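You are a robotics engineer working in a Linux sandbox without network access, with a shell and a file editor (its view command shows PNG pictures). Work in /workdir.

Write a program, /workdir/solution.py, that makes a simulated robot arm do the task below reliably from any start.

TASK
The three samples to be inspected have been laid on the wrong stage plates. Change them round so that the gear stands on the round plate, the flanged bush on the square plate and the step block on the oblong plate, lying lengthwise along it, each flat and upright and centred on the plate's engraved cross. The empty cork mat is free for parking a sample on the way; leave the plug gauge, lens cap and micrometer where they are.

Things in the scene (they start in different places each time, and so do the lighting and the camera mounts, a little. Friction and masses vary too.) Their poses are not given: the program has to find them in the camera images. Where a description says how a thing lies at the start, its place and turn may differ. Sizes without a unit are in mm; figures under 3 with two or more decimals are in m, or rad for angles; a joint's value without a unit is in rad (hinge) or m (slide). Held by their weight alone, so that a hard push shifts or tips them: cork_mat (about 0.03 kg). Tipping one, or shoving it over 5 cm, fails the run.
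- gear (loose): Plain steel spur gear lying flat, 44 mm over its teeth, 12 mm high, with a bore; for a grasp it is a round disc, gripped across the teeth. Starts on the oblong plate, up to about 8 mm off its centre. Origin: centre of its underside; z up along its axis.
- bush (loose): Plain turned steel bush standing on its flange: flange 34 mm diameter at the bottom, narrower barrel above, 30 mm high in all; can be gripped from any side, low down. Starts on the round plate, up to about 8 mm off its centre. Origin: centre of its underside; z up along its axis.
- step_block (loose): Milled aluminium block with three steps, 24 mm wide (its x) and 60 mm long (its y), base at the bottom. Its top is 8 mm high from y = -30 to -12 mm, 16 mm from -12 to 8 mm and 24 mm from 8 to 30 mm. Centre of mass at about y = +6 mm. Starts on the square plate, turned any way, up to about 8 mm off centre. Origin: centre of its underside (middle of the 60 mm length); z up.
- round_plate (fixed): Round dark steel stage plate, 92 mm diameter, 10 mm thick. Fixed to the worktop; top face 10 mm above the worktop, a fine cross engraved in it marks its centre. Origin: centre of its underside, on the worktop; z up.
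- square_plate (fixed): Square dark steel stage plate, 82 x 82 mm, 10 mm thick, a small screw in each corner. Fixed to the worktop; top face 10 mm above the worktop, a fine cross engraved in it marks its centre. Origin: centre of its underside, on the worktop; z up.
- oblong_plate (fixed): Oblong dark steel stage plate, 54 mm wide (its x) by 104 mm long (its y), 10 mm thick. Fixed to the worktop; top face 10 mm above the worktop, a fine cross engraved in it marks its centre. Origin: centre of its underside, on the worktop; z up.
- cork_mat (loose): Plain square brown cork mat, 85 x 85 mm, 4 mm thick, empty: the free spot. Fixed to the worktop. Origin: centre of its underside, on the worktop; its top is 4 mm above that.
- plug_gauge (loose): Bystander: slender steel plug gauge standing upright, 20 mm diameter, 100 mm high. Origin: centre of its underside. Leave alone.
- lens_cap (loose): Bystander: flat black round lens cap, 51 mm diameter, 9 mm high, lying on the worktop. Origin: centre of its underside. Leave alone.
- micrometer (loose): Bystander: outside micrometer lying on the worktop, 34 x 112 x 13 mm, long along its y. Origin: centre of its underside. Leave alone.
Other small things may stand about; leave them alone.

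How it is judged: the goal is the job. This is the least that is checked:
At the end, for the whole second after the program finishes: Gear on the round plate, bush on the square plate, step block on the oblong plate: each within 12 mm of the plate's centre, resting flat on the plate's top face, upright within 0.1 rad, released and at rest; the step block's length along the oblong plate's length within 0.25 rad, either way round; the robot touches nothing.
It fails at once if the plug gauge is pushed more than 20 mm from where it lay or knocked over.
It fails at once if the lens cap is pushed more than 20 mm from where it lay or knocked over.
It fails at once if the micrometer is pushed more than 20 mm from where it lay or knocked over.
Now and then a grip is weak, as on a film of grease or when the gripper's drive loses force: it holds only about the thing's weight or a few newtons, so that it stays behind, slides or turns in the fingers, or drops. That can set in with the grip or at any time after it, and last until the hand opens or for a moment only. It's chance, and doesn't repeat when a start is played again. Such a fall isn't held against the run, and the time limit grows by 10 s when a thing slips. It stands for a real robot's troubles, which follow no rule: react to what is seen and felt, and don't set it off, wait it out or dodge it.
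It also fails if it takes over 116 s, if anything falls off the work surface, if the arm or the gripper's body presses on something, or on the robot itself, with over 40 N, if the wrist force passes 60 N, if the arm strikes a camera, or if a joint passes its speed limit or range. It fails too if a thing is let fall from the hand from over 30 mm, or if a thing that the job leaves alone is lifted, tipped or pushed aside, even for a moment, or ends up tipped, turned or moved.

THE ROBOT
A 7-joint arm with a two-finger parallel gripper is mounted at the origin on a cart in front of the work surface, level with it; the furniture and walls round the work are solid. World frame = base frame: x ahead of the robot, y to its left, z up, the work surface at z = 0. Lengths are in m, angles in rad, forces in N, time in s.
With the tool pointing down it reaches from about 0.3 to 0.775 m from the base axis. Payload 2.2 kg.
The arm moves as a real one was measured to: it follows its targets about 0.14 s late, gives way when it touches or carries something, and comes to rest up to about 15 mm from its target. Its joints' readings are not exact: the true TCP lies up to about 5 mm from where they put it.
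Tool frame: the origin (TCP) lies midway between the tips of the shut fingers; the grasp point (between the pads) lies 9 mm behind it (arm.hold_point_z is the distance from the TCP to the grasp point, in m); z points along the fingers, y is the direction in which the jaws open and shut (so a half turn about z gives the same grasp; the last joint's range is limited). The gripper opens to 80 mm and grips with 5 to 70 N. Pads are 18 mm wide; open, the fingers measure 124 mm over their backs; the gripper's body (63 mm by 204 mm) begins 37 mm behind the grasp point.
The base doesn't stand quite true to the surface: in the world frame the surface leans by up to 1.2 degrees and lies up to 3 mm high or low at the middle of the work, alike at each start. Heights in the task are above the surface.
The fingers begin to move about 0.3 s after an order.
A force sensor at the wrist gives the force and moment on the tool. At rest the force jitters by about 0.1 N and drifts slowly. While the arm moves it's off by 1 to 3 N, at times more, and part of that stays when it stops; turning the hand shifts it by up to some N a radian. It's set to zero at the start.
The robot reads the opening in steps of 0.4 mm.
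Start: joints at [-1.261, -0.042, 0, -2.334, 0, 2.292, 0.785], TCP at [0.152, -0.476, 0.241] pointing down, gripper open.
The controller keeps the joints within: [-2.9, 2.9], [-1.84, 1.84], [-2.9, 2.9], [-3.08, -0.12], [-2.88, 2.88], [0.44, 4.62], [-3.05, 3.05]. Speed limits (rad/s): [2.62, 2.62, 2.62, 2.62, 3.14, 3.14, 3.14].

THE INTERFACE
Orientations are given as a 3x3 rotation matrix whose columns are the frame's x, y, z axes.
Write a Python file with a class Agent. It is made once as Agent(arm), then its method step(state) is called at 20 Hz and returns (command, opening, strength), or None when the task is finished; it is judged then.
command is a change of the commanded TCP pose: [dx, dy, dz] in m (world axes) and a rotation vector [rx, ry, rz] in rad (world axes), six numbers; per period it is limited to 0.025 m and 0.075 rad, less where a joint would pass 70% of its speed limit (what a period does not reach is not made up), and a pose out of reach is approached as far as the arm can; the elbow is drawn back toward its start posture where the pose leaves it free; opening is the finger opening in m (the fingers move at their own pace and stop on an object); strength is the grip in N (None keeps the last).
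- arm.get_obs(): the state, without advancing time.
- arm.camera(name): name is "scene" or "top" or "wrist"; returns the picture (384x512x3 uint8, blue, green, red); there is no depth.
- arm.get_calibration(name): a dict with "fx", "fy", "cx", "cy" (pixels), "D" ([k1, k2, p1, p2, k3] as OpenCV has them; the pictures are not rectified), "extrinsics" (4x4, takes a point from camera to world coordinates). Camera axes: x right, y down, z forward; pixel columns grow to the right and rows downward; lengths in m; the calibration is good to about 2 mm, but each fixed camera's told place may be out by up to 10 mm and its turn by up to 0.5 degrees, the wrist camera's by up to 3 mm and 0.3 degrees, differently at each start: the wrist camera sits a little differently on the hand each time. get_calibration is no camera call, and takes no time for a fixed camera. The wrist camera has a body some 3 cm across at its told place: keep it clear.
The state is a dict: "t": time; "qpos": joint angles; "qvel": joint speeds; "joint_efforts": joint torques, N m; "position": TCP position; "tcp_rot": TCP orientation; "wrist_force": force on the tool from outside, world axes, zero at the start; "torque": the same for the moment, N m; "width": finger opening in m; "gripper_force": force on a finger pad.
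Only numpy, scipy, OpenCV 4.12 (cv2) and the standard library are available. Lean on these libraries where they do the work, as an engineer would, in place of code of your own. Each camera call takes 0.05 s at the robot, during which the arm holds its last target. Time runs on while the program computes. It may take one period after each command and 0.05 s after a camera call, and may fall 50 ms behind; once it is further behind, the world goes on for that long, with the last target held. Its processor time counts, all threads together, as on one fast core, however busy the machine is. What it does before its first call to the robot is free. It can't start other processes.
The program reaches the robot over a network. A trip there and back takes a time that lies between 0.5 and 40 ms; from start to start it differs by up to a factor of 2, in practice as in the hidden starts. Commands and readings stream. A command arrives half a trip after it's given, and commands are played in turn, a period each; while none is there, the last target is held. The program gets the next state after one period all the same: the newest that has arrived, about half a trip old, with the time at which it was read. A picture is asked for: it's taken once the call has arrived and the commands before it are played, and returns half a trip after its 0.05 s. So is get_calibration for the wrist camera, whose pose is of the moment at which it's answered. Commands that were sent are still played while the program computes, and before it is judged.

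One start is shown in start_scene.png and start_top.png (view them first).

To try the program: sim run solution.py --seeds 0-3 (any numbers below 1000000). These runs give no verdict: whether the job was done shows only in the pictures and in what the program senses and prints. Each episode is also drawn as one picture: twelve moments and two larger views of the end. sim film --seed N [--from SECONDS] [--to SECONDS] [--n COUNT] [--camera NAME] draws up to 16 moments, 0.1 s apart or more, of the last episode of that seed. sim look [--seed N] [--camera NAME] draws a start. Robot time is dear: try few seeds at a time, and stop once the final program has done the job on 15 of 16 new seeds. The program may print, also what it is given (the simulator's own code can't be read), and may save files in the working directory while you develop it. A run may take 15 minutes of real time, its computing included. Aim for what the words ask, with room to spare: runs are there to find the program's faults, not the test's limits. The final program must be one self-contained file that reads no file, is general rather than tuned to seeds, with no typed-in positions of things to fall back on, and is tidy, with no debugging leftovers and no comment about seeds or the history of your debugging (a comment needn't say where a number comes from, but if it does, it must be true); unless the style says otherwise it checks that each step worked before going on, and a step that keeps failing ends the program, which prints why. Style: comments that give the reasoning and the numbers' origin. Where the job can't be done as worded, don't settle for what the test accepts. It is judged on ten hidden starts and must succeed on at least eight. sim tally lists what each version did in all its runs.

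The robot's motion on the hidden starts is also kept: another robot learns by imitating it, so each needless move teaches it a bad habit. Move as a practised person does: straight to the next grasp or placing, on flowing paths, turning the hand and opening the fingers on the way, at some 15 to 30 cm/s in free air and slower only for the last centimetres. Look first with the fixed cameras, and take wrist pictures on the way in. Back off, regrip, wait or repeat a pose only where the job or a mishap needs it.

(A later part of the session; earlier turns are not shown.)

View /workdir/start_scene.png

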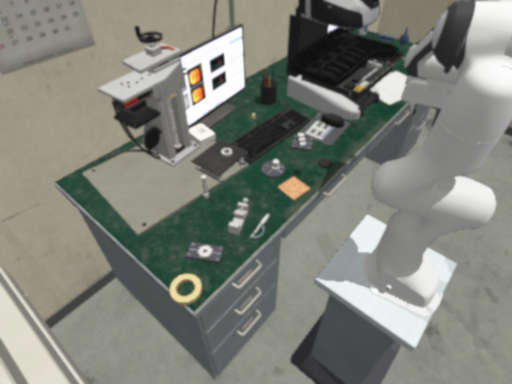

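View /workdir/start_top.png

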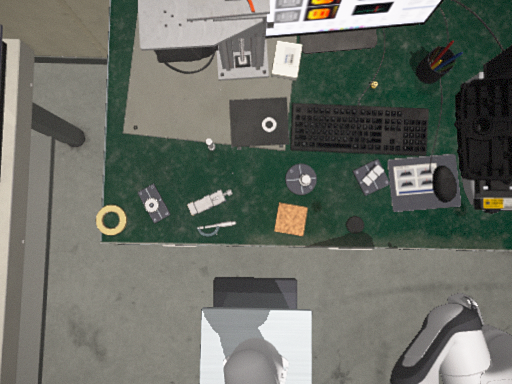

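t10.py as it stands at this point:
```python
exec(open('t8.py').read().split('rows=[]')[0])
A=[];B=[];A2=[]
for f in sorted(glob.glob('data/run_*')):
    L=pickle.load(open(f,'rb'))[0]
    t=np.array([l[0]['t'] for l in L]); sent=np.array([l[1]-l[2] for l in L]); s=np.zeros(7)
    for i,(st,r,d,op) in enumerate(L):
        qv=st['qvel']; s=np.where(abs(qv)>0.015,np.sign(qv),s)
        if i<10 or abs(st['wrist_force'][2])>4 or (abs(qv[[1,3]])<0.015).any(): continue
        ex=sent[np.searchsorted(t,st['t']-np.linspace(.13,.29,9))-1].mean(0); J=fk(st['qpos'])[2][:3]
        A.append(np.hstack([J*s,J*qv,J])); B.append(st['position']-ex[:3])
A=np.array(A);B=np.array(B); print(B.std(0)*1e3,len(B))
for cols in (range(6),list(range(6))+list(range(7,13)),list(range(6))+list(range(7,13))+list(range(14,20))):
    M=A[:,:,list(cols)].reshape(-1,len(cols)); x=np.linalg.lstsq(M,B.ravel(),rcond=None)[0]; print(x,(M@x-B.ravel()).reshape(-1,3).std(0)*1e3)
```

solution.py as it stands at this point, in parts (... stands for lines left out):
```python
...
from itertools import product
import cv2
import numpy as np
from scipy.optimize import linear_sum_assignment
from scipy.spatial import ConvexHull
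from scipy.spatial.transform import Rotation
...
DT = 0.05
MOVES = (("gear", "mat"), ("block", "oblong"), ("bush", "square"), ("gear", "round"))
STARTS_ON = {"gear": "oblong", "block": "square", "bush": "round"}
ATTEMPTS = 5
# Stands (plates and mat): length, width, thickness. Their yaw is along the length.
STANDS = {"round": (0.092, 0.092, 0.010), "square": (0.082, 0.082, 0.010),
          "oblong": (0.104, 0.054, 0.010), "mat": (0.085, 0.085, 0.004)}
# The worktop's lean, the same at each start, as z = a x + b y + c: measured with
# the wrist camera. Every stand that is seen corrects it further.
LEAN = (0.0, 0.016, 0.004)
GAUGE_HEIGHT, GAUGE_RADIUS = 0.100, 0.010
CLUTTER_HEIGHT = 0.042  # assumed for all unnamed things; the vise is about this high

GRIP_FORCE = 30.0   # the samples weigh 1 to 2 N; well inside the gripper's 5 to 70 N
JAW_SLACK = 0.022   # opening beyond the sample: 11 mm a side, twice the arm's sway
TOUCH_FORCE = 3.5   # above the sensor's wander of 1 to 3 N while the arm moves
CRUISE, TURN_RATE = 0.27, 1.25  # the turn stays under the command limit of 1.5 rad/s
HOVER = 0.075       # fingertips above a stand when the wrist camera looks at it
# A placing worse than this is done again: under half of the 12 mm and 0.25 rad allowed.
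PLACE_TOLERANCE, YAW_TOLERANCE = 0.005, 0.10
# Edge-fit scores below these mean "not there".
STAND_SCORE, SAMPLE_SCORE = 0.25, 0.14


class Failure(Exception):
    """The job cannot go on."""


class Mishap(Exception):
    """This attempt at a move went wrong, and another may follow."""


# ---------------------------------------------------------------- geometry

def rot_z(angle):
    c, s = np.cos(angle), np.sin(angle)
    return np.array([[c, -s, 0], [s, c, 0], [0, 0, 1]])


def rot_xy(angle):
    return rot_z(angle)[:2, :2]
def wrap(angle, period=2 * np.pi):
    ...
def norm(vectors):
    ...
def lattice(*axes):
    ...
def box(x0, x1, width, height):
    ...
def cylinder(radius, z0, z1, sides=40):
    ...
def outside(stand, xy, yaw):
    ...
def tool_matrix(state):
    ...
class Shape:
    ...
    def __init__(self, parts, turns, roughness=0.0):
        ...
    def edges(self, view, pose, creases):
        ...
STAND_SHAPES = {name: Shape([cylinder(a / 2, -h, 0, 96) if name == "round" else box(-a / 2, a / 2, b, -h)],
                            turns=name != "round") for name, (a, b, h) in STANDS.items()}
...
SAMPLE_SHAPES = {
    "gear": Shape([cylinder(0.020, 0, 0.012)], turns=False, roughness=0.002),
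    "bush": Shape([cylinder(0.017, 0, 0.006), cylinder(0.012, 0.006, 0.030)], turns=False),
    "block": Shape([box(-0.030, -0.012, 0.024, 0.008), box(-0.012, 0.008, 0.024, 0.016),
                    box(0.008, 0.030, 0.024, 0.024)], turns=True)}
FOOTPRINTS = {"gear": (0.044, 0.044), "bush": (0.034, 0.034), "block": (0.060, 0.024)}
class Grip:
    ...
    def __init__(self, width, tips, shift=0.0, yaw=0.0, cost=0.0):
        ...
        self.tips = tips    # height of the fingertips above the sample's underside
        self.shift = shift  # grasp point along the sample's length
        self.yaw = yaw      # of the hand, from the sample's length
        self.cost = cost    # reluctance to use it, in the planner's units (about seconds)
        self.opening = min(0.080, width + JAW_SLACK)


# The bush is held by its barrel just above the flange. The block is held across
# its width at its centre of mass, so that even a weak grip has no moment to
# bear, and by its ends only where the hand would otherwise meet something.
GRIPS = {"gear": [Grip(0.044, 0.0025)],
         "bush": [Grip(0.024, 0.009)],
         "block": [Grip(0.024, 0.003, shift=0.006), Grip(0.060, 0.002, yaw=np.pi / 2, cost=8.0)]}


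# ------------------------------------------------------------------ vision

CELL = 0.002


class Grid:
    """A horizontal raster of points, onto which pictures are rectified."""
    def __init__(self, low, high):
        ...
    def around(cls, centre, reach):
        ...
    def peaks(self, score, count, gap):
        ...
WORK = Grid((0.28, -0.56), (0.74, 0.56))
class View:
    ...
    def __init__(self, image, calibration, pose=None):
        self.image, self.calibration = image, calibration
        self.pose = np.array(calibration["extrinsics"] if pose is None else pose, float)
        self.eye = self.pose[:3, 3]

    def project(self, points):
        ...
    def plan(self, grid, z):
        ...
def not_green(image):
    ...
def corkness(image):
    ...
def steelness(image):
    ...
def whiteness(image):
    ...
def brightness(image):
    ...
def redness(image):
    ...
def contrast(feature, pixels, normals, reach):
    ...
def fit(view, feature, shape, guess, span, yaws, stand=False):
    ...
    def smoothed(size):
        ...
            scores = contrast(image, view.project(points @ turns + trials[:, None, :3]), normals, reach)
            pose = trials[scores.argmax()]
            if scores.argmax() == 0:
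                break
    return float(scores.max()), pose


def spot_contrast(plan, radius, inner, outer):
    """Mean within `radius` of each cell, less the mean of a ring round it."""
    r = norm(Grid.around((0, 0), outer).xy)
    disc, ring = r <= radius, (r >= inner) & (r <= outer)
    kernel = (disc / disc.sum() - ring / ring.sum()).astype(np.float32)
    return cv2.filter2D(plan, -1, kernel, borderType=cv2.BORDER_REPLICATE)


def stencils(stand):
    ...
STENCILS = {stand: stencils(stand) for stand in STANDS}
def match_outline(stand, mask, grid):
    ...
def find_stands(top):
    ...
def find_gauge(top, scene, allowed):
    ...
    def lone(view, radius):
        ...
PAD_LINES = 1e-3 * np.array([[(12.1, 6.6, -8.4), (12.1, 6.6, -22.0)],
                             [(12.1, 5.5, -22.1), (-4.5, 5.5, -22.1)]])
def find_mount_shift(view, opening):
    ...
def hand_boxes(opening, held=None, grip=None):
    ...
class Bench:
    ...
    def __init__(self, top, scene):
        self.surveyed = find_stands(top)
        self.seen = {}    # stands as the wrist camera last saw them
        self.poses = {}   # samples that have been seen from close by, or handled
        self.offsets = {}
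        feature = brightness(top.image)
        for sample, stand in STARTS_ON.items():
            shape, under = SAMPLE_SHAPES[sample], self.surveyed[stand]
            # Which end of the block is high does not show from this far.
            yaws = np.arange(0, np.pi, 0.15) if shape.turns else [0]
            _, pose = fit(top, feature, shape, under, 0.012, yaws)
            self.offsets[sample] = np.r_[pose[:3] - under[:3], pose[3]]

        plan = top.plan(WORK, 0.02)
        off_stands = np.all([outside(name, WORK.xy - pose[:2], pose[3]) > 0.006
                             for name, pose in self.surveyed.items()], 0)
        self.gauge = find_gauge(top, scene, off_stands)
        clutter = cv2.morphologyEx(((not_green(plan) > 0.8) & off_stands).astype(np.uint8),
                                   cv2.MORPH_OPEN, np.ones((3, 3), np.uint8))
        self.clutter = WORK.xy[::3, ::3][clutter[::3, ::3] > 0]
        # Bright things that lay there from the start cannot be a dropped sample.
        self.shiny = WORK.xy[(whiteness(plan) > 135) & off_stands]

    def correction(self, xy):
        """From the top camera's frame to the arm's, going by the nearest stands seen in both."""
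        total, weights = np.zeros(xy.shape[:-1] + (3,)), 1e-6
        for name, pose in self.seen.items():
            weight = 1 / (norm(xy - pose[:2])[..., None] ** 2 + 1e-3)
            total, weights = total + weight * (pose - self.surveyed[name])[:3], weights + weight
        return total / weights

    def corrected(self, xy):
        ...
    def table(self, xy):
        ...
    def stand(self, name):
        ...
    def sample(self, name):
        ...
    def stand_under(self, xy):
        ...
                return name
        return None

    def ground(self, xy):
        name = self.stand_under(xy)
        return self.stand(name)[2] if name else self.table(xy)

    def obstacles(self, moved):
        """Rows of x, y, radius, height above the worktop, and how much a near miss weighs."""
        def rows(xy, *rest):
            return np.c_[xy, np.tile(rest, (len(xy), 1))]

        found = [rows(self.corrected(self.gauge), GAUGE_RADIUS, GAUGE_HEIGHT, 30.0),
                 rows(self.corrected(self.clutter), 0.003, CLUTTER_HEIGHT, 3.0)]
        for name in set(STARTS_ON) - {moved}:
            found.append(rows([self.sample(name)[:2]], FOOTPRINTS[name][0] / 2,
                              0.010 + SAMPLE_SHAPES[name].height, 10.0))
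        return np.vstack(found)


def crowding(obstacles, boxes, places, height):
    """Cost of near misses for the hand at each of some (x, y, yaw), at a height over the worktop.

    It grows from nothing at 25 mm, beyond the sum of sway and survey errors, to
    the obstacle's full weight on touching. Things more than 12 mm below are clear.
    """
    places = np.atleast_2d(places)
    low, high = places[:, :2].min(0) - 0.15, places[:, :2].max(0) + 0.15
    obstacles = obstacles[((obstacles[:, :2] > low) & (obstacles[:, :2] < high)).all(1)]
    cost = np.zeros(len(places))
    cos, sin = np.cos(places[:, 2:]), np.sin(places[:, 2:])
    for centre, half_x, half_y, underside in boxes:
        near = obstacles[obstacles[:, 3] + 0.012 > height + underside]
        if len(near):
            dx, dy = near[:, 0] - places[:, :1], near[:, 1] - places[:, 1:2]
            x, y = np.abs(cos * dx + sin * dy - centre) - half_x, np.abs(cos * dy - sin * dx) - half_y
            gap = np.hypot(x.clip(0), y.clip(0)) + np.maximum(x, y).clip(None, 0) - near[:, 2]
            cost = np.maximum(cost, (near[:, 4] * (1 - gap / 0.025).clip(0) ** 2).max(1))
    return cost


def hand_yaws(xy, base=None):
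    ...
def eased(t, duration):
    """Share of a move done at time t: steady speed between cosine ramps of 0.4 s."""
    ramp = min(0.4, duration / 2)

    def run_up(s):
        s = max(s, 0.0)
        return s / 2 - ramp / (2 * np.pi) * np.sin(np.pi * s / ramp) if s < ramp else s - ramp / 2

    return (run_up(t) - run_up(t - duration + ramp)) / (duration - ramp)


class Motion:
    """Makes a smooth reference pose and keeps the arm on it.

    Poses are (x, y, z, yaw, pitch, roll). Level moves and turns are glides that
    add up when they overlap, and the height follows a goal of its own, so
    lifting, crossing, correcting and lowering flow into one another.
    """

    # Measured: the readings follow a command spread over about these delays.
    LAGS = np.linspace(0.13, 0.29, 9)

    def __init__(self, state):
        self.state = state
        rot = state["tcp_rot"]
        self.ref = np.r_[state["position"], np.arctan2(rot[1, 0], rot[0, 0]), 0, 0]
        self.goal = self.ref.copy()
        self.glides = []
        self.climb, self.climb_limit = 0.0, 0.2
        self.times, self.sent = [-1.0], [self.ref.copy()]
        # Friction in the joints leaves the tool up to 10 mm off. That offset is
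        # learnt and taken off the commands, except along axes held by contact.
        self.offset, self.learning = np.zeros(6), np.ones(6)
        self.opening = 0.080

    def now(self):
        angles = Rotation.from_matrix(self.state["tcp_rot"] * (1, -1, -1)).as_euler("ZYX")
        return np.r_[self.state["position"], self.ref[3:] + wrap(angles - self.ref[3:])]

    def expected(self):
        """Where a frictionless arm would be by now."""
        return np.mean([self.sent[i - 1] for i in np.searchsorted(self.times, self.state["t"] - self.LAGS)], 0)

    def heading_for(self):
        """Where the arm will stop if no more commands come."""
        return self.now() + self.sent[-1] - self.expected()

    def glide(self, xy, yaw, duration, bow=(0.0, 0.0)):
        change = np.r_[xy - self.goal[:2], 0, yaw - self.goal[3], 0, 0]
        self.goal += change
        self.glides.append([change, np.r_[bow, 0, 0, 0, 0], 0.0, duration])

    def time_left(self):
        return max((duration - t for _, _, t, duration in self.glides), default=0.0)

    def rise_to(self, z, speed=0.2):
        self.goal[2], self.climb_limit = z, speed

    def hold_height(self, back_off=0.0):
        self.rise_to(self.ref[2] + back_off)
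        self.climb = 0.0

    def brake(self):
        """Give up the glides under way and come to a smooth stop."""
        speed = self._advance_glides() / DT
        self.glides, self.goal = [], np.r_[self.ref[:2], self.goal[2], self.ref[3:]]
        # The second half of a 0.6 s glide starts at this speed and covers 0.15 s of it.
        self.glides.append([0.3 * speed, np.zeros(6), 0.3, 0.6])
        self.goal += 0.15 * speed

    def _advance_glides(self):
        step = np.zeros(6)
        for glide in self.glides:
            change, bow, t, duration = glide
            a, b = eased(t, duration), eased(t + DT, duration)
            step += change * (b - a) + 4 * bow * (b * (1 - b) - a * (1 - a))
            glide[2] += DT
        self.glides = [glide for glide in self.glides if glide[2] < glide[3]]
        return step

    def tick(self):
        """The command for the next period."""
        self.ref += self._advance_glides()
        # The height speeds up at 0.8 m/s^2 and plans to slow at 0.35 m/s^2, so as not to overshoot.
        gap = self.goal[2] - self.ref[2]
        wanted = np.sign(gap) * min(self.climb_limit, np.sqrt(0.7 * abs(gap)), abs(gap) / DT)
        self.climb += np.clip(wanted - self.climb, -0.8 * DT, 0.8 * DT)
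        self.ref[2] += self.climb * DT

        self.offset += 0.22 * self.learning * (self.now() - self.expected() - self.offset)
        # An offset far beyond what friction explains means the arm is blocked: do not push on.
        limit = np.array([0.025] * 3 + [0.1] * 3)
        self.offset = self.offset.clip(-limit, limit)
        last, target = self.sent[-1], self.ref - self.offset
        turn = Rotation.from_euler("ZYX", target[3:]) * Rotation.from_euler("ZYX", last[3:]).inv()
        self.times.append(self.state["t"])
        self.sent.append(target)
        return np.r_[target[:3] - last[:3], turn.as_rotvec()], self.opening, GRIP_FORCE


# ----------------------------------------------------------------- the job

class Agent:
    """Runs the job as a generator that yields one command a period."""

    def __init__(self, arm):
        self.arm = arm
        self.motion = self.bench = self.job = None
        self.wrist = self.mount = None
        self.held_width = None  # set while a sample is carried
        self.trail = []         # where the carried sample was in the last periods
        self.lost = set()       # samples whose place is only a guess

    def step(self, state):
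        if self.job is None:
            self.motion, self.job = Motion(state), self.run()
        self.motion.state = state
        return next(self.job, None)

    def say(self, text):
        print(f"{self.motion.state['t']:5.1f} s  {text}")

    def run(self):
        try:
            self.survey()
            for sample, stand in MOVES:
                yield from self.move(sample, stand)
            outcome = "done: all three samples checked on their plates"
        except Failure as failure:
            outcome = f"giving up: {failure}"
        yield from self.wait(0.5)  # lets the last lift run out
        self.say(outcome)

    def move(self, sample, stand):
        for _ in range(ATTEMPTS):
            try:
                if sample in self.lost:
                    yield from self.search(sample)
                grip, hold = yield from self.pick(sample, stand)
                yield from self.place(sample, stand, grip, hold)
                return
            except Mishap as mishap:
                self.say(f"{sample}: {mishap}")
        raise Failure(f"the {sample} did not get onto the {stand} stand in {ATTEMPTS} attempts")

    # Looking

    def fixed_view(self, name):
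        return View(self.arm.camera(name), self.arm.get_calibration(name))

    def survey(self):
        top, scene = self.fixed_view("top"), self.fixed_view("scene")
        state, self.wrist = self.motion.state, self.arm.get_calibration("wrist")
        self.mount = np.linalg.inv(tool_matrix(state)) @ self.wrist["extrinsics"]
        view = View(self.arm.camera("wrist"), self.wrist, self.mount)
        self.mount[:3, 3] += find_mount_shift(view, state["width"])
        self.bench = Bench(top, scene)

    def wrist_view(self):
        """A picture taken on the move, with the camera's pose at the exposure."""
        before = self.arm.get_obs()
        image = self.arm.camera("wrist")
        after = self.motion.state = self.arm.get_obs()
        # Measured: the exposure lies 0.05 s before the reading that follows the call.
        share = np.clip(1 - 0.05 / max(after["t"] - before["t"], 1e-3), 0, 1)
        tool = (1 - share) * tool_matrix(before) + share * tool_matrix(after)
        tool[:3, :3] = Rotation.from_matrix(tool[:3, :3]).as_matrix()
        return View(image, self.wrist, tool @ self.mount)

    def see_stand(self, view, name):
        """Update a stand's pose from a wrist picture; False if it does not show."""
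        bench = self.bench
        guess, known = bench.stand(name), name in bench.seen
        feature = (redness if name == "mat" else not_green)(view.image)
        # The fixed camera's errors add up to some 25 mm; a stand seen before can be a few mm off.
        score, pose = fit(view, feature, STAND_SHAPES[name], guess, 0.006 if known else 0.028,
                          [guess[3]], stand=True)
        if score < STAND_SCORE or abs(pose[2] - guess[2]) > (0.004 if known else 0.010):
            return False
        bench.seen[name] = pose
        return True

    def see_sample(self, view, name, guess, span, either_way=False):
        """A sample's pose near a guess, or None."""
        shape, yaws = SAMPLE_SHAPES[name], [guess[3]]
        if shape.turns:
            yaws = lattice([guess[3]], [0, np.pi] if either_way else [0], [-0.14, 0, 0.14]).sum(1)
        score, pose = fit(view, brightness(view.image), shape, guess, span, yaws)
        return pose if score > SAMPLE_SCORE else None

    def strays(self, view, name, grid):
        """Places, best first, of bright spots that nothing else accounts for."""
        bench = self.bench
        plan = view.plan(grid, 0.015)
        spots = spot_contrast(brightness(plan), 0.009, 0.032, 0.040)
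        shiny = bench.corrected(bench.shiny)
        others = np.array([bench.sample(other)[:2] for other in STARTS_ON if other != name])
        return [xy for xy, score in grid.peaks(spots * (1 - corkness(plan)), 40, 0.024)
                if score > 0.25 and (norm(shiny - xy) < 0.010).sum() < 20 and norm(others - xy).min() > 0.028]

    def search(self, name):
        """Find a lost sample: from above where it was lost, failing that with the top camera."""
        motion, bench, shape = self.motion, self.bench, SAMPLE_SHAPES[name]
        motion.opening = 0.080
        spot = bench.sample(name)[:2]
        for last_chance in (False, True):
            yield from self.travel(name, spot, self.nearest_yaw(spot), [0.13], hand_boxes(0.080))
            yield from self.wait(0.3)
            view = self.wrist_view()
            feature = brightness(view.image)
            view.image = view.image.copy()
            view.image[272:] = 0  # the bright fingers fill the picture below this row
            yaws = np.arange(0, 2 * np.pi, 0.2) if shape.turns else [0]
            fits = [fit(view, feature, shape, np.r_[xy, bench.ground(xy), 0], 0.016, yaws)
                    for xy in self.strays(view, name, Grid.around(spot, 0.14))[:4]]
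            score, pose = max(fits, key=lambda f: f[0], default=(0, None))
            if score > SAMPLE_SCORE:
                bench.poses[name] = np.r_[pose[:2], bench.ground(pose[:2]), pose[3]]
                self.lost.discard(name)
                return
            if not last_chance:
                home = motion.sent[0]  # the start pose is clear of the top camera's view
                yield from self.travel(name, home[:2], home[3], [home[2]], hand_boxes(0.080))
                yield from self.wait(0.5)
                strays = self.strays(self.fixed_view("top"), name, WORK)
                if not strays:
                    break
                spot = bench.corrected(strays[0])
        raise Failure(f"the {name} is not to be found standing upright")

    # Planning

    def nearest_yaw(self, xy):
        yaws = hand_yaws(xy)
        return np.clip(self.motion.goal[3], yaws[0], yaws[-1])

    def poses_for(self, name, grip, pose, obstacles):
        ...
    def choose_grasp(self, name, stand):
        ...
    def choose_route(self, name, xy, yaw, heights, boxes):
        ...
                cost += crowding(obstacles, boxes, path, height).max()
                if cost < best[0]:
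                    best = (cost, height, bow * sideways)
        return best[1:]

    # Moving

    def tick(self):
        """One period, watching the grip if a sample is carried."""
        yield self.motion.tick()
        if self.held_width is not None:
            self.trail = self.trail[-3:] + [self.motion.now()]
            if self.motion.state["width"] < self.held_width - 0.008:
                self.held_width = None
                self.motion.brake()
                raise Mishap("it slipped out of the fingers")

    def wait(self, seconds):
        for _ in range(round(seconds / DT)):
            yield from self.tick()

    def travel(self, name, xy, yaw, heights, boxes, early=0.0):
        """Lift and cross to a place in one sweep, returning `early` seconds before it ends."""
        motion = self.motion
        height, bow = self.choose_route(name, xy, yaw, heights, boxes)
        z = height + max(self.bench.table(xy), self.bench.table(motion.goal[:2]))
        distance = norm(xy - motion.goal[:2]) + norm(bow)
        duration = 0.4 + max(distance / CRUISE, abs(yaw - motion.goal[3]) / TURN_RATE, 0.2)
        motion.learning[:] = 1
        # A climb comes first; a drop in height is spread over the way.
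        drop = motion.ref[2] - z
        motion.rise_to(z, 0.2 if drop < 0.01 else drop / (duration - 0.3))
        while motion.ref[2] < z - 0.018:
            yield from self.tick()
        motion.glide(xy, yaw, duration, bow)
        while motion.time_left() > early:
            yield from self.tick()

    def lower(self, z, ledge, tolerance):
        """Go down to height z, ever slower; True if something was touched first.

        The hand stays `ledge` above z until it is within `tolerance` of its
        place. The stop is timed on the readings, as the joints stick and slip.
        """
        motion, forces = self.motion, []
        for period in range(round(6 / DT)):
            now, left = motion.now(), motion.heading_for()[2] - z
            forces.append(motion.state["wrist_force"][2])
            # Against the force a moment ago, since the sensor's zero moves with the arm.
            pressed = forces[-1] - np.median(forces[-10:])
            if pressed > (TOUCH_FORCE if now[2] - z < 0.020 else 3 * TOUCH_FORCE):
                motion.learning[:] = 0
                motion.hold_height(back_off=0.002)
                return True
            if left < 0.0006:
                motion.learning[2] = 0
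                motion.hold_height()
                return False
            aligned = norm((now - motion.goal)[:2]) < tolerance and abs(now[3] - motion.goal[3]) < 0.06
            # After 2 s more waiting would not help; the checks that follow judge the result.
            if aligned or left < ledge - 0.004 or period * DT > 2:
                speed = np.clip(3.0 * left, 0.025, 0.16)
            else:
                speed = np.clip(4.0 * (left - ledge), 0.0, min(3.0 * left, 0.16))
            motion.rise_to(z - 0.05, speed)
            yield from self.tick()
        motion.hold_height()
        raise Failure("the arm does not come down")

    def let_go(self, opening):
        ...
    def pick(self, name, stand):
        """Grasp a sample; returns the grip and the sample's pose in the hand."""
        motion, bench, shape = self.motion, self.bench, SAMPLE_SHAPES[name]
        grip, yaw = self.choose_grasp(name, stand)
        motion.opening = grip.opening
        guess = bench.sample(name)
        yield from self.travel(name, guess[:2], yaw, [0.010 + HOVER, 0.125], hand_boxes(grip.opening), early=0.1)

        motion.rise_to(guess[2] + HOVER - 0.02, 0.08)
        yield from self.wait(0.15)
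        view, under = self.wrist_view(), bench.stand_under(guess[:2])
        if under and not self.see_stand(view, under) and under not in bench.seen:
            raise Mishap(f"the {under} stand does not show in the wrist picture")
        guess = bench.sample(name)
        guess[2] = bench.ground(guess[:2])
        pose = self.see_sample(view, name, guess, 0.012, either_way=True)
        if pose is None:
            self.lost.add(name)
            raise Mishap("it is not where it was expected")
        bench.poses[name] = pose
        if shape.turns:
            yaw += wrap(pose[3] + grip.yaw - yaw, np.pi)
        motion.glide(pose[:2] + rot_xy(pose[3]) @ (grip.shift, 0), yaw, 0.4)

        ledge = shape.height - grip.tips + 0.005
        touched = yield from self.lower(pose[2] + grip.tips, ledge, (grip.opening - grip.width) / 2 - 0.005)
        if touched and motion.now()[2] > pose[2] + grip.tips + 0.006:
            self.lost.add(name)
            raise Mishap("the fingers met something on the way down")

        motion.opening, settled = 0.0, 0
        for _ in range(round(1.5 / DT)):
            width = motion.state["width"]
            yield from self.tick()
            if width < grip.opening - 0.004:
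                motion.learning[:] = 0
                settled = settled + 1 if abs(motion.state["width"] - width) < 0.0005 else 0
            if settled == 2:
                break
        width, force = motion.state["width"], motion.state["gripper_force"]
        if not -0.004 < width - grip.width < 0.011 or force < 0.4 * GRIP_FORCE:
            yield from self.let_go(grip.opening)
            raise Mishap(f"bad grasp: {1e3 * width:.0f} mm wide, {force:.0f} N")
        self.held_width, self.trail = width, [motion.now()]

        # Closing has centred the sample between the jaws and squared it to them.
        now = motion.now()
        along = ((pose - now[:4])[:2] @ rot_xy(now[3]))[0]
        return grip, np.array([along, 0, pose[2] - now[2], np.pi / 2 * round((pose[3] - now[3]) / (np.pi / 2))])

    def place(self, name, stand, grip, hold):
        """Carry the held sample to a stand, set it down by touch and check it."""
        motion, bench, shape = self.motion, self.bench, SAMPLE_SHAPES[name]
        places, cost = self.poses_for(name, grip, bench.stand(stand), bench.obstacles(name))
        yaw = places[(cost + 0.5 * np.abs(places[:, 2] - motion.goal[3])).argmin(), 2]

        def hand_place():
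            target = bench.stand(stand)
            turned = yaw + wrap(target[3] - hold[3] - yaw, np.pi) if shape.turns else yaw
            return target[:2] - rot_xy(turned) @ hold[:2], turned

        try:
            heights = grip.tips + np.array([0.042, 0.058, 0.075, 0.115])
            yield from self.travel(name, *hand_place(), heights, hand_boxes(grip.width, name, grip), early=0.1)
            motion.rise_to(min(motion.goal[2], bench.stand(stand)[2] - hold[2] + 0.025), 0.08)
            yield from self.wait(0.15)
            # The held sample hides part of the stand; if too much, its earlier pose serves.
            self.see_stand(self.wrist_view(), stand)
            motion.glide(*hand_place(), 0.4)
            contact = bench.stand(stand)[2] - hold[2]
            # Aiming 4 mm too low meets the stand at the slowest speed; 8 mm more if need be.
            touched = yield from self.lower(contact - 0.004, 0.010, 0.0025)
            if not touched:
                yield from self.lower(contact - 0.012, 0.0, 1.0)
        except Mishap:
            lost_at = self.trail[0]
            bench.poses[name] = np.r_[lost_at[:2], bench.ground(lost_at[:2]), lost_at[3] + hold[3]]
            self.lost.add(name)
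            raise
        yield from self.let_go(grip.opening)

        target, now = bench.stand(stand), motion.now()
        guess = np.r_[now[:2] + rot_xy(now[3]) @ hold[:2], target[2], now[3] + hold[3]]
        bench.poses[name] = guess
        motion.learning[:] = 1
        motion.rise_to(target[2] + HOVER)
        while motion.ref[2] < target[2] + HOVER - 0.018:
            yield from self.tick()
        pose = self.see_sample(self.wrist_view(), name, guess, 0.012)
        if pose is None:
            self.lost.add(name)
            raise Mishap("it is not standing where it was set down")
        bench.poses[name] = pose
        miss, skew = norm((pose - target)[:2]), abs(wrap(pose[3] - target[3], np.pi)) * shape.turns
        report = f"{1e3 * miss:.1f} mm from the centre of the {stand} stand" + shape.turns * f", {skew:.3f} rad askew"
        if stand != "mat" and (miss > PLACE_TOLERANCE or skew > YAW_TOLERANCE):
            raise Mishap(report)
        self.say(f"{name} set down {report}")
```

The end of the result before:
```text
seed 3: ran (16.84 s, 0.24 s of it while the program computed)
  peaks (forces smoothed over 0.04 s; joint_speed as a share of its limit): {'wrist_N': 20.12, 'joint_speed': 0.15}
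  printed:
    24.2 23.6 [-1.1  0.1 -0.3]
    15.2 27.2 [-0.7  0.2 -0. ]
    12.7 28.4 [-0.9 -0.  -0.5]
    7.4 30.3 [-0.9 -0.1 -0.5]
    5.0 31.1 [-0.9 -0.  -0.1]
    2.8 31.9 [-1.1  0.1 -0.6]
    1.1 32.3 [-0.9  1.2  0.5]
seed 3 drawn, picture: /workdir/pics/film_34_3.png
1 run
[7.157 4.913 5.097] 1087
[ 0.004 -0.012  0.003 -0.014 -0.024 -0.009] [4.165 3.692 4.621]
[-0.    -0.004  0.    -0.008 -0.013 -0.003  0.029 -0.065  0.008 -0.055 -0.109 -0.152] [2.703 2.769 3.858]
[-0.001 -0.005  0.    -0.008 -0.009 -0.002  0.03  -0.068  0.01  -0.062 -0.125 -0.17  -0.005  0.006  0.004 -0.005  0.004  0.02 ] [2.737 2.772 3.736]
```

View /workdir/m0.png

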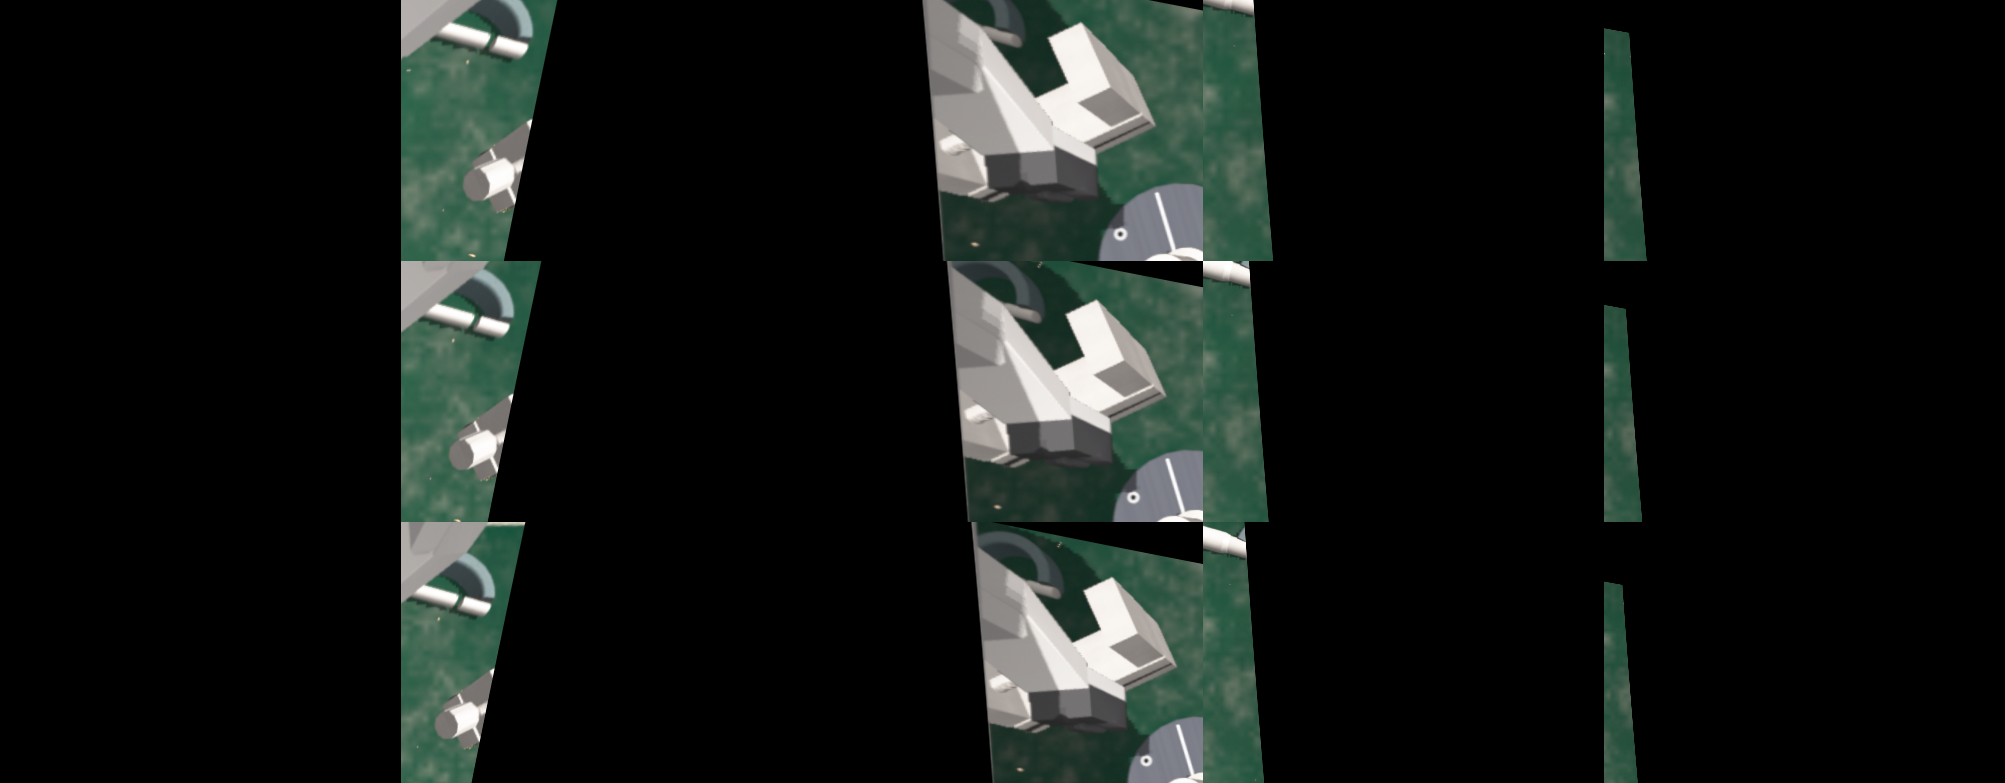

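```bash
cd /workdir; cat > ed1.py <<'E'
import re
s=open('solution.py').read()
def rep(a,b,n=1):
    global s
    assert s.count(a)==n,(a,s.count(a))
    s=s.replace(a,b)
def between(a,b,new):
    global s
    i=s.index(a); j=s.index(b,i); s=s[:i]+new+s[j:]

between('# The bush is held by its barrel','# ------------------------------------------------------------------ vision','''# The bush is held just above its flange, where the jaws were measured to stop at
# 30 mm. The block is held across its width at its centre of mass, so that even a
# weak grip has no moment to bear, and by its ends only where the hand would
# otherwise meet something. The fingertips come to rest within 2 mm of `tips`.
GRIPS = {"gear": [Grip(0.044, 0.0035)],
         "bush": [Grip(0.030, 0.0075)],
         "block": [Grip(0.024, 0.005, shift=0.006), Grip(0.060, 0.0025, yaw=np.pi / 2, cost=8.0)]}


''')
rep('''def spot_contrast(''','''def likeness(view, feature, shape, pose):
    """Share of a fitted outline that has bare metal inside and something darker outside.

    The fit's own score can be earned by one or two strong edges of anything;
    this cannot.
    """
    points, normals = shape.edges(view, pose, creases=False)
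    pixels = view.project(points @ rot_z(pose[3]).T + pose[:3])
    reach = (0.0015 + shape.roughness) * view.calibration["fx"] / norm(view.eye - pose[:3])
    inner, outer = ((pixels + side * reach * normals)[None].astype(np.float32) for side in (1, -1))

    def at(image, where):
        return cv2.remap(image, where, None, cv2.INTER_LINEAR)

    metal = (steelness(at(view.image, inner)) > 0.5) & (at(view.clear, inner) > 0)
    return float((metal & (at(feature, inner) - at(feature, outer) > 0.15)).mean())


def spot_contrast(''')
rep('''        self.eye = self.pose[:3, 3]
''','''        self.eye = self.pose[:3, 3]
        self.clear = np.ones(image.shape[:2], np.uint8)  # 0 where the hand is in the way
''')
rep('''        return View(image, self.wrist, tool @ self.mount)
''','''        view = View(image, self.wrist, tool @ self.mount)
        # Each finger fills the picture from its tip to the lower corner on its side.
        tips = np.array([(0.009, side * after["width"] / 2, 0) for side in (-1, 1)])
        (left, row), (right, _) = view.project(tips @ tool[:3, :3].T + tool[:3, 3]).astype(int)
        view.clear[row:, :left] = view.clear[row:, right:] = 0
        return view
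''')
between('    def see_sample(','    # Planning','''    def see_sample(self, view, name, guess, span, yaws):
        """Likeness and pose of a sample near a guess."""
        shape, feature = SAMPLE_SHAPES[name], brightness(view.image)
        pose = fit(view, feature, shape, guess, span, yaws if shape.turns else [0])[1]
        ground = self.bench.ground(pose[:2])
        if abs(ground - pose[2]) > 0.002:  # it stands on something else than the guess did
            pose = fit(view, feature, shape, np.r_[pose[:2], ground, 0], 0.008, [pose[3]])[1]
        return likeness(view, feature, shape, pose), pose

    def scan(self, view, name, spot):
        """A lost sample's pose in a wrist picture, looking outward from a spot; or None."""
        best = (LIKENESS, None)
        tiles = lattice(*[np.arange(-2, 3) * 0.04] * 2)
        for xy in spot + tiles[np.argsort(norm(tiles))]:
            if steelness(view.plan(Grid.around(xy, 0.02), 0.015)).mean() < 0.15:
                continue
            match, pose = self.see_sample(view, name, np.r_[xy, self.bench.ground(xy), 0], 0.024,
                                          np.arange(0, 2 * np.pi, 0.25))
            if match > best[0] and self.bench.was_vacant(pose[:2], name):
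                best = (match, pose)
            if best[0] > SURE_LIKENESS:
                break
        return best[1]

    def newcomer(self, name):
        """The place in a fresh top picture that has brightened most since the start."""
        bench = self.bench
        plan = self.fixed_view("top").plan(WORK, 0.02)
        gain = whiteness(plan) * steelness(plan) - cv2.dilate(bench.backdrop, np.ones((3, 3), np.uint8))
        for xy, _ in WORK.peaks(cv2.blur(gain.clip(0), (11, 11)), 6, 0.04):
            if bench.was_vacant(bench.corrected(xy), name):
                return bench.corrected(xy)
        raise Failure(f"the {name} is nowhere in the top picture")

    def search(self, name):
        """Find a lost sample: from above where it was lost, failing that with the top camera."""
        motion, bench = self.motion, self.bench
        motion.opening = 0.080
        spot = bench.sample(name)[:2]
        for last_chance in (False, True):
            yield from self.travel(name, spot, self.nearest_yaw(spot), [0.095, 0.125], hand_boxes(0.080))
            yield from self.await_fingers(0.070)
            pose = self.scan(self.wrist_view(), name, spot)
            if pose is not None:
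                bench.poses[name] = pose
                self.lost.discard(name)
                return
            if not last_chance:
                home = motion.sent[0]  # the start pose is clear of the top camera's view
                yield from self.travel(name, home[:2], home[3], [home[2]], hand_boxes(0.080))
                spot = self.newcomer(name)
        raise Failure(f"the {name} is not to be found standing upright")

''')
between('        # Bright things that lay there','    def correction','''        # How bright the scene is without the samples, for spotting one that was dropped.
        self.backdrop = np.where(off_stands, whiteness(plan), whiteness(plan).clip(0, 100))

''')
between('    def obstacles(','def crowding','''    def was_vacant(self, xy, name):
        """False on another sample, and on anything bright that lay there from the start."""
        here = norm(WORK.xy - (xy - self.correction(xy)[:2])) < 0.010
        return (here.any() and np.median(self.backdrop[here]) < 135
                and all(norm(self.sample(other)[:2] - xy) > 0.025 for other in set(STARTS_ON) - {name}))

    def obstacles(self, moved):
        """Rows of x, y, radius, height over the worktop to keep above, and weight of a near miss."""
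        def rows(xy, *rest):
            return np.c_[xy, np.tile(rest, (len(xy), 1))]

        found = [rows(self.corrected(self.gauge), GAUGE_RADIUS, GAUGE_HEIGHT + HEADROOM, 30.0),
                 rows(self.corrected(self.clutter), 0.003, CLUTTER_HEIGHT + HEADROOM, 2.5)]
        for name in set(STARTS_ON) - {moved}:
            found.append(rows([self.sample(name)[:2]], FOOTPRINTS[name][0] / 2,
                              0.010 + SAMPLE_SHAPES[name].height + HEADROOM, 10.0))
        # The plates' rims matter when a dropped sample lies beside one.
        around = Grid.around((0, 0), 0.06).xy[::3, ::3]
        for name in STARTS_ON.values():
            pose = self.stand(name)
            rim = np.abs(outside(name, around, pose[3]) + 0.003) < 0.003
            found.append(rows(around[rim] + pose[:2], 0.0, STANDS[name][2], 2.5))
        return np.vstack(found)


''')
rep('''    the obstacle's full weight on touching. Things more than 12 mm below are clear.
''','''    the obstacle's full weight on touching.
''')
rep('obstacles[:, 3] + 0.012 >','obstacles[:, 3] >')
rep('''CLUTTER_HEIGHT = 0.042  # assumed for all unnamed things; the vise is about this high
''','''CLUTTER_HEIGHT = 0.042  # assumed for all other things; the vise measures just under this
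HEADROOM = 0.012        # kept over obstacles: the arm strays some 8 mm in height as it crosses
''')
between('# Edge-fit scores below','\n\nclass Failure','''# Measured: a stand's edge fit scores 0.35 to 0.65, and a sample's likeness.
STAND_SCORE, LIKENESS, SURE_LIKENESS = 0.25, 0.5, 0.75
''')
# motion feed-forward
rep('''class Motion:
''','''# The arm's links (a, d, twist; modified Denavit-Hartenberg). These are the Franka
# arm's, which reproduce the TCP readings to within a millimetre.
LINKS = ((0, 0.333, 0), (0, 0, -90), (0, 0.316, 90), (0.0825, 0, 90),
         (-0.0825, 0.384, -90), (0, 0, 90), (0.088, 0, 90))


def jacobian(state):
    frame, origin, axes, origins = np.eye(3), np.zeros(3), [], []
    for (a, d, twist), angle in zip(LINKS, state["qpos"]):
        frame = frame @ Rotation.from_euler("x", twist, degrees=True).as_matrix()
        origin = origin + frame @ (a, 0, d)
        frame = frame @ rot_z(angle)
        axes.append(frame[:, 2])
        origins.append(origin)
    return np.hstack([np.cross(axes, state["position"] - np.array(origins)), axes]).T


def attitude(pose):
    return Rotation.from_euler("ZYX", pose[3:])


class Motion:
''')
rep('''    LAGS = np.linspace(0.13, 0.29, 9)
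''','''    LAGS = np.linspace(0.13, 0.29, 9)
    # Fitted to logged moves: how far each joint trails its target through friction
    # (rad), and how much later than that common delay it follows (s).
    DRAG = np.array([0.0, 0.005, 0.0, 0.008, 0.009, 0.003, 0.0])
    EXTRA_LAG = np.array([-0.02, 0.06, -0.01, 0.055, 0.08, 0.12, 0.0])
''')
rep('''        # Friction in the joints leaves the tool up to 10 mm off. That offset is
        # learnt and taken off the commands, except along axes held by contact.
''','''        self.direction, self.lead = np.zeros(7), np.zeros(6)
        # What error the lead leaves is learnt and taken off the commands, except
        # along axes held by contact.
''')
between('''    def tick(self):
        """The command for''','# ----------------------------------------------------------------- the job','''    def _lead_for(self, before):
        """How far ahead to command so that all joints arrive together, as a tool twist.

        Without it the tool sways some 10 mm sideways whenever it turns from
        crossing to lowering.
        """
        matrix = jacobian(self.state)
        twist = np.r_[(self.ref - before)[:3], (attitude(self.ref) * attitude(before).inv()).as_rotvec()]
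        joint_step = np.linalg.pinv(matrix) @ twist
        self.direction = np.clip(self.direction + joint_step / 0.004, -1, 1)
        return matrix @ (self.DRAG * self.direction + self.EXTRA_LAG * joint_step / DT)

    def tick(self):
        """The command for the next period."""
        before = self.ref.copy()
        self.ref += self._advance_glides()
        # The height speeds up at 0.7 m/s^2 and plans to slow at half that, so as not to overshoot.
        gap = self.goal[2] - self.ref[2]
        wanted = np.sign(gap) * min(self.climb_limit, np.sqrt(0.7 * abs(gap)), abs(gap) / DT)
        self.climb += np.clip(wanted - self.climb, -0.7 * DT, 0.7 * DT)
        self.ref[2] += self.climb * DT

        self.offset += 0.2 * self.learning * (self.now() - self.expected() - self.offset)
        # An offset far beyond what friction explains means the arm is blocked: do not push on.
        limit = np.array([0.025] * 3 + [0.1] * 3)
        self.offset = self.offset.clip(-limit, limit)
        last, target = self.sent[-1], self.ref - self.offset
        self.times.append(self.state["t"])
        self.sent.append(target)
        lead_step = 0.7 * (self._lead_for(before) - self.lead)
        self.lead += lead_step
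        command = np.r_[(target - last)[:3], (attitude(target) * attitude(last).inv()).as_rotvec()]
        return command + lead_step, self.opening, GRIP_FORCE


''')
rep('''    def hold_height(self, back_off=0.0):
        self.rise_to(self.ref[2] + back_off)
        self.climb = 0.0
''','''    def hold_height(self, back_off=0.0):
        self.ref[2] += back_off
        self.rise_to(self.ref[2])
        self.climb = 0.0
''')
rep('''class Mishap(Exception):
    """This attempt at a move went wrong, and another may follow."""
''','''class Mishap(Exception):
    """This attempt at a move went wrong, and another may follow."""


class WeakGrip(Exception):
    """The grip gave way while the sample was still over the place it came from."""
''')
rep('''        self.trail = []         # where the carried sample was in the last periods
''','''        self.lifted_from = None  # set until that sample has left its place
''')
between('''    def tick(self):
        """One period, watching''','    def wait(','''    def tick(self):
        """One period, watching the grip if a sample is carried."""
        yield self.motion.tick()
        if self.held_width is None:
            return
        state = self.motion.state
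        if state["width"] < self.held_width - 0.010:
            self.held_width = None
            raise Mishap("it slipped out of the fingers")
        if self.lifted_from is not None:
            if norm(state["position"][:2] - self.lifted_from[:2]) > 0.012:
                self.lifted_from = None
            elif state["gripper_force"] < 0.5 * GRIP_FORCE:
                raise WeakGrip

    def await_fingers(self, width):
        for _ in range(round(2 / DT)):
            if self.motion.state["width"] > width:
                return
            yield from self.tick()
        raise Failure("the fingers do not open")

''')
between('    def lower(','    def pick(','''    def lower(self, z, ledge, tolerance, beyond=0.0):
        """Go down to height z, ever slower, and up to `beyond` further; True on touching.

        The hand stays `ledge` above z until it is within `tolerance` of its
        place. The stop is timed on the readings, as the joints stick and slip.
        """
        motion, forces = self.motion, []
        for period in range(round(6 / DT)):
            now, left = motion.now(), motion.heading_for()[2] - z
            forces.append(motion.state["wrist_force"][2])
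            # Against the force a moment ago, since the sensor's zero moves with the arm.
            pressed = forces[-1] - np.median(forces[-14:])
            if pressed > (TOUCH_FORCE if now[2] - z < 0.015 else 2 * TOUCH_FORCE):
                # Take back the commands still under way and 3 mm more, or the
                # fingers would drop onto the stand as they open.
                motion.learning[:] = 0
                motion.hold_height(back_off=np.clip(now[2] - (z + left), 0, 0.02) + 0.003)
                return True
            if left < 0.001 - beyond:
                motion.learning[2] = 0
                motion.hold_height()
                return False
            aligned = norm((now - motion.goal)[:2]) < tolerance and abs(now[3] - motion.goal[3]) < 0.06
            speed = np.clip(3.5 * left, 0.025, 0.16)
            # After 2 s more waiting would not help; the checks that follow judge the result.
            if not aligned and left > ledge - 0.004 and period * DT < 2:
                speed = np.clip(5.0 * (left - ledge), 0.0, speed)
            motion.rise_to(z - 0.05, speed)
            yield from self.tick()
        motion.hold_height()
        raise Failure("the arm does not come down")

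    def let_go(self, opening):
        self.held_width, self.motion.opening = None, opening
        yield from self.await_fingers(min(self.motion.state["width"] + 0.005, opening - 0.002))

''')
rep('''        yield from self.wait(0.15)
        view, under''','''        yield from self.wait(0.15)
        yield from self.await_fingers(grip.opening - 0.003)
        view, under''')
rep('''        pose = self.see_sample(view, name, guess, 0.012, either_way=True)
        if pose is None:''','''        match, pose = self.see_sample(view, name, guess, 0.012,
                                      lattice([guess[3]], [0, np.pi], [-0.14, 0, 0.14]).sum(1))
        if match < EXPECTED_LIKENESS:''')
rep('''        if touched and motion.now()[2] > pose[2] + grip.tips + 0.006:
            self.lost.add(name)
''','''        if touched and motion.now()[2] > pose[2] + shape.height - 0.002:
''')
rep("self.held_width, self.trail = width, [motion.now()]","self.held_width, self.lifted_from = width, motion.now()")
rep("if not -0.004 < width - grip.width < 0.011 or force < 0.4 * GRIP_FORCE:","if abs(width - grip.width) > 0.005 or force < 0.5 * GRIP_FORCE:")
between('''    def place(self''','''        yield from self.let_go(grip.opening)

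        target''','''    def carry(self, name, stand, grip, hold):
        """Take the held sample to a stand and lower it until it touches."""
        motion, bench, shape = self.motion, self.bench, SAMPLE_SHAPES[name]
        places, cost = self.poses_for(name, grip, bench.stand(stand), bench.obstacles(name))
        yaw = places[(cost + 0.5 * np.abs(places[:, 2] - motion.goal[3])).argmin(), 2]

        def hand_place():
            target = bench.stand(stand)
            turned = yaw + wrap(target[3] - hold[3] - yaw, np.pi) if shape.turns else yaw
            return target[:2] - rot_xy(turned) @ hold[:2], turned

        try:
            heights = grip.tips + np.array([0.042, 0.058, 0.075, 0.115])
            yield from self.travel(name, *hand_place(), heights, hand_boxes(grip.width, name, grip), early=0.1)
        except WeakGrip:
            # Better to put it back and grip afresh than to drop it on the way.
            origin, self.lifted_from = self.lifted_from, None
            motion.brake()
            motion.hold_height()
            motion.glide(origin[:2], origin[3], 0.5)
            yield from self.lower(origin[2], 0.006, 0.005)
            yield from self.let_go(grip.opening)
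            raise Mishap("the grip went weak on lifting")
        self.lifted_from = None
        motion.rise_to(min(motion.goal[2], bench.stand(stand)[2] - hold[2] + 0.025), 0.08)
        yield from self.wait(0.15)
        # The held sample hides part of the stand; if too much, its earlier pose serves.
        self.see_stand(self.wrist_view(), stand)
        motion.glide(*hand_place(), 0.4)
        yield from self.lower(bench.stand(stand)[2] - hold[2], 0.005, 0.0025, beyond=0.015)

    def place(self, name, stand, grip, hold):
        """Set the held sample on a stand, and check on the way up how it stands."""
        motion, bench, shape = self.motion, self.bench, SAMPLE_SHAPES[name]
        try:
            yield from self.carry(name, stand, grip, hold)
        except Mishap:
            # A falling sample keeps pace with the hand, so it lands about under it.
            now = motion.now()
            bench.poses[name] = np.r_[now[:2], bench.ground(now[:2]), now[3] + hold[3]]
            self.lost.add(name)
            motion.brake()
            raise
''')
rep('''        pose = self.see_sample(self.wrist_view(), name, guess, 0.012)
        if pose is None:''','''        match, pose = self.see_sample(self.wrist_view(), name, guess, 0.012, guess[3] + np.array([-0.14, 0, 0.14]))
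        if match < EXPECTED_LIKENESS:''')
rep("STAND_SCORE, LIKENESS, SURE_LIKENESS = 0.25, 0.5, 0.75","STAND_SCORE, EXPECTED_LIKENESS, LIKENESS, SURE_LIKENESS = 0.25, 0.4, 0.5, 0.75")
open('solution.py','w').write(s)
E
python3 ed1.py
cat > t12.py <<'E'
from solution import *
import pickle,glob,sys,time
exec(open('t8.py').read().split('rows=[]')[0])
st=pickle.load(open(glob.glob('data/run_*')[0],'rb'))[0][100][0]; print(abs(fk(st['qpos'])[2]-jacobian(st)).max())
for f in sorted(glob.glob('data/run_*')):
    LOG,PICS,FITS,*_=pickle.load(open(f,'rb'))
    for j,n,gs,(s,p) in FITS:
        if j>=0 and n in SAMPLE_SHAPES:
            v=View(*PICS[j][1:]); print(f[-8:-4],round(PICS[j][0],1),n,round(s,2),round(likeness(v,brightness(v.image),SAMPLE_SHAPES[n],p),2),end=' | ')
    print()
E
python3 t12.py
```

```text
5.997806418189811e-16
2590 2.2 gear 0.39 0.94 | 2590 7.6 gear 0.26 0.85 | 2590 9.2 block 0.3 0.93 | 2590 14.7 block 0.32 0.91 | 2590 17.5 bush 0.25 0.74 | 2590 23.9 bush 0.22 0.67 | 2590 25.0 gear 0.34 0.94 | 2590 31.8 gear 0.31 0.92 | 
4335 2.2 gear 0.4 0.98 | 4335 7.6 gear 0.3 0.94 | 4335 8.8 block 0.26 0.7 | 4335 12.9 block 0.15 0.34 | 4335 12.9 block 0.21 0.0 | 4335 12.9 block 0.12 0.12 | 4335 12.9 block 0.1 0.0 | 4335 14.5 block 0.09 0.01 | 4335 16.0 block 0.17 0.23 | 4335 16.0 block 0.27 0.51 | 4335 16.0 block 0.09 0.15 | 4335 16.0 block 0.21 0.4 | 4335 17.8 block 0.06 0.19 | 4335 19.2 block 0.06 0.17 | 4335 19.2 block 0.09 0.24 | 4335 19.2 block 0.01 0.01 | 4335 19.2 block 0.09 0.28 | 4335 26.5 block 0.2 0.65 | 4335 26.5 block 0.21 0.33 | 4335 26.5 block 0.12 0.4 | 4335 26.5 block 0.18 0.34 | 4335 29.2 block 0.17 0.39 | 4335 31.8 block 0.21 0.37 | 4335 31.8 block 0.16 0.19 | 4335 31.8 block 0.14 0.16 | 4335 31.8 block 0.08 0.19 | 4335 34.2 block 0.11 0.14 | 
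9884 2.6 gear 0.48 0.98 | 9884 8.3 gear 0.32 0.9 | 9884 9.5 block 0.36 0.94 | 9884 15.2 block 0.21 0.4 | 9884 15.2 block 0.23 0.63 | 9884 15.2 block 0.4 0.98 | 9884 15.2 block 0.19 0.39 | 9884 16.1 block 0.41 0.98 | 9884 21.4 block 0.32 0.97 | 9884 24.1 bush 0.26 0.73 | 9884 29.9 bush 0.25 0.8 | 9884 31.2 gear 0.39 0.92 | 9884 38.5 gear 0.39 0.88 |
```

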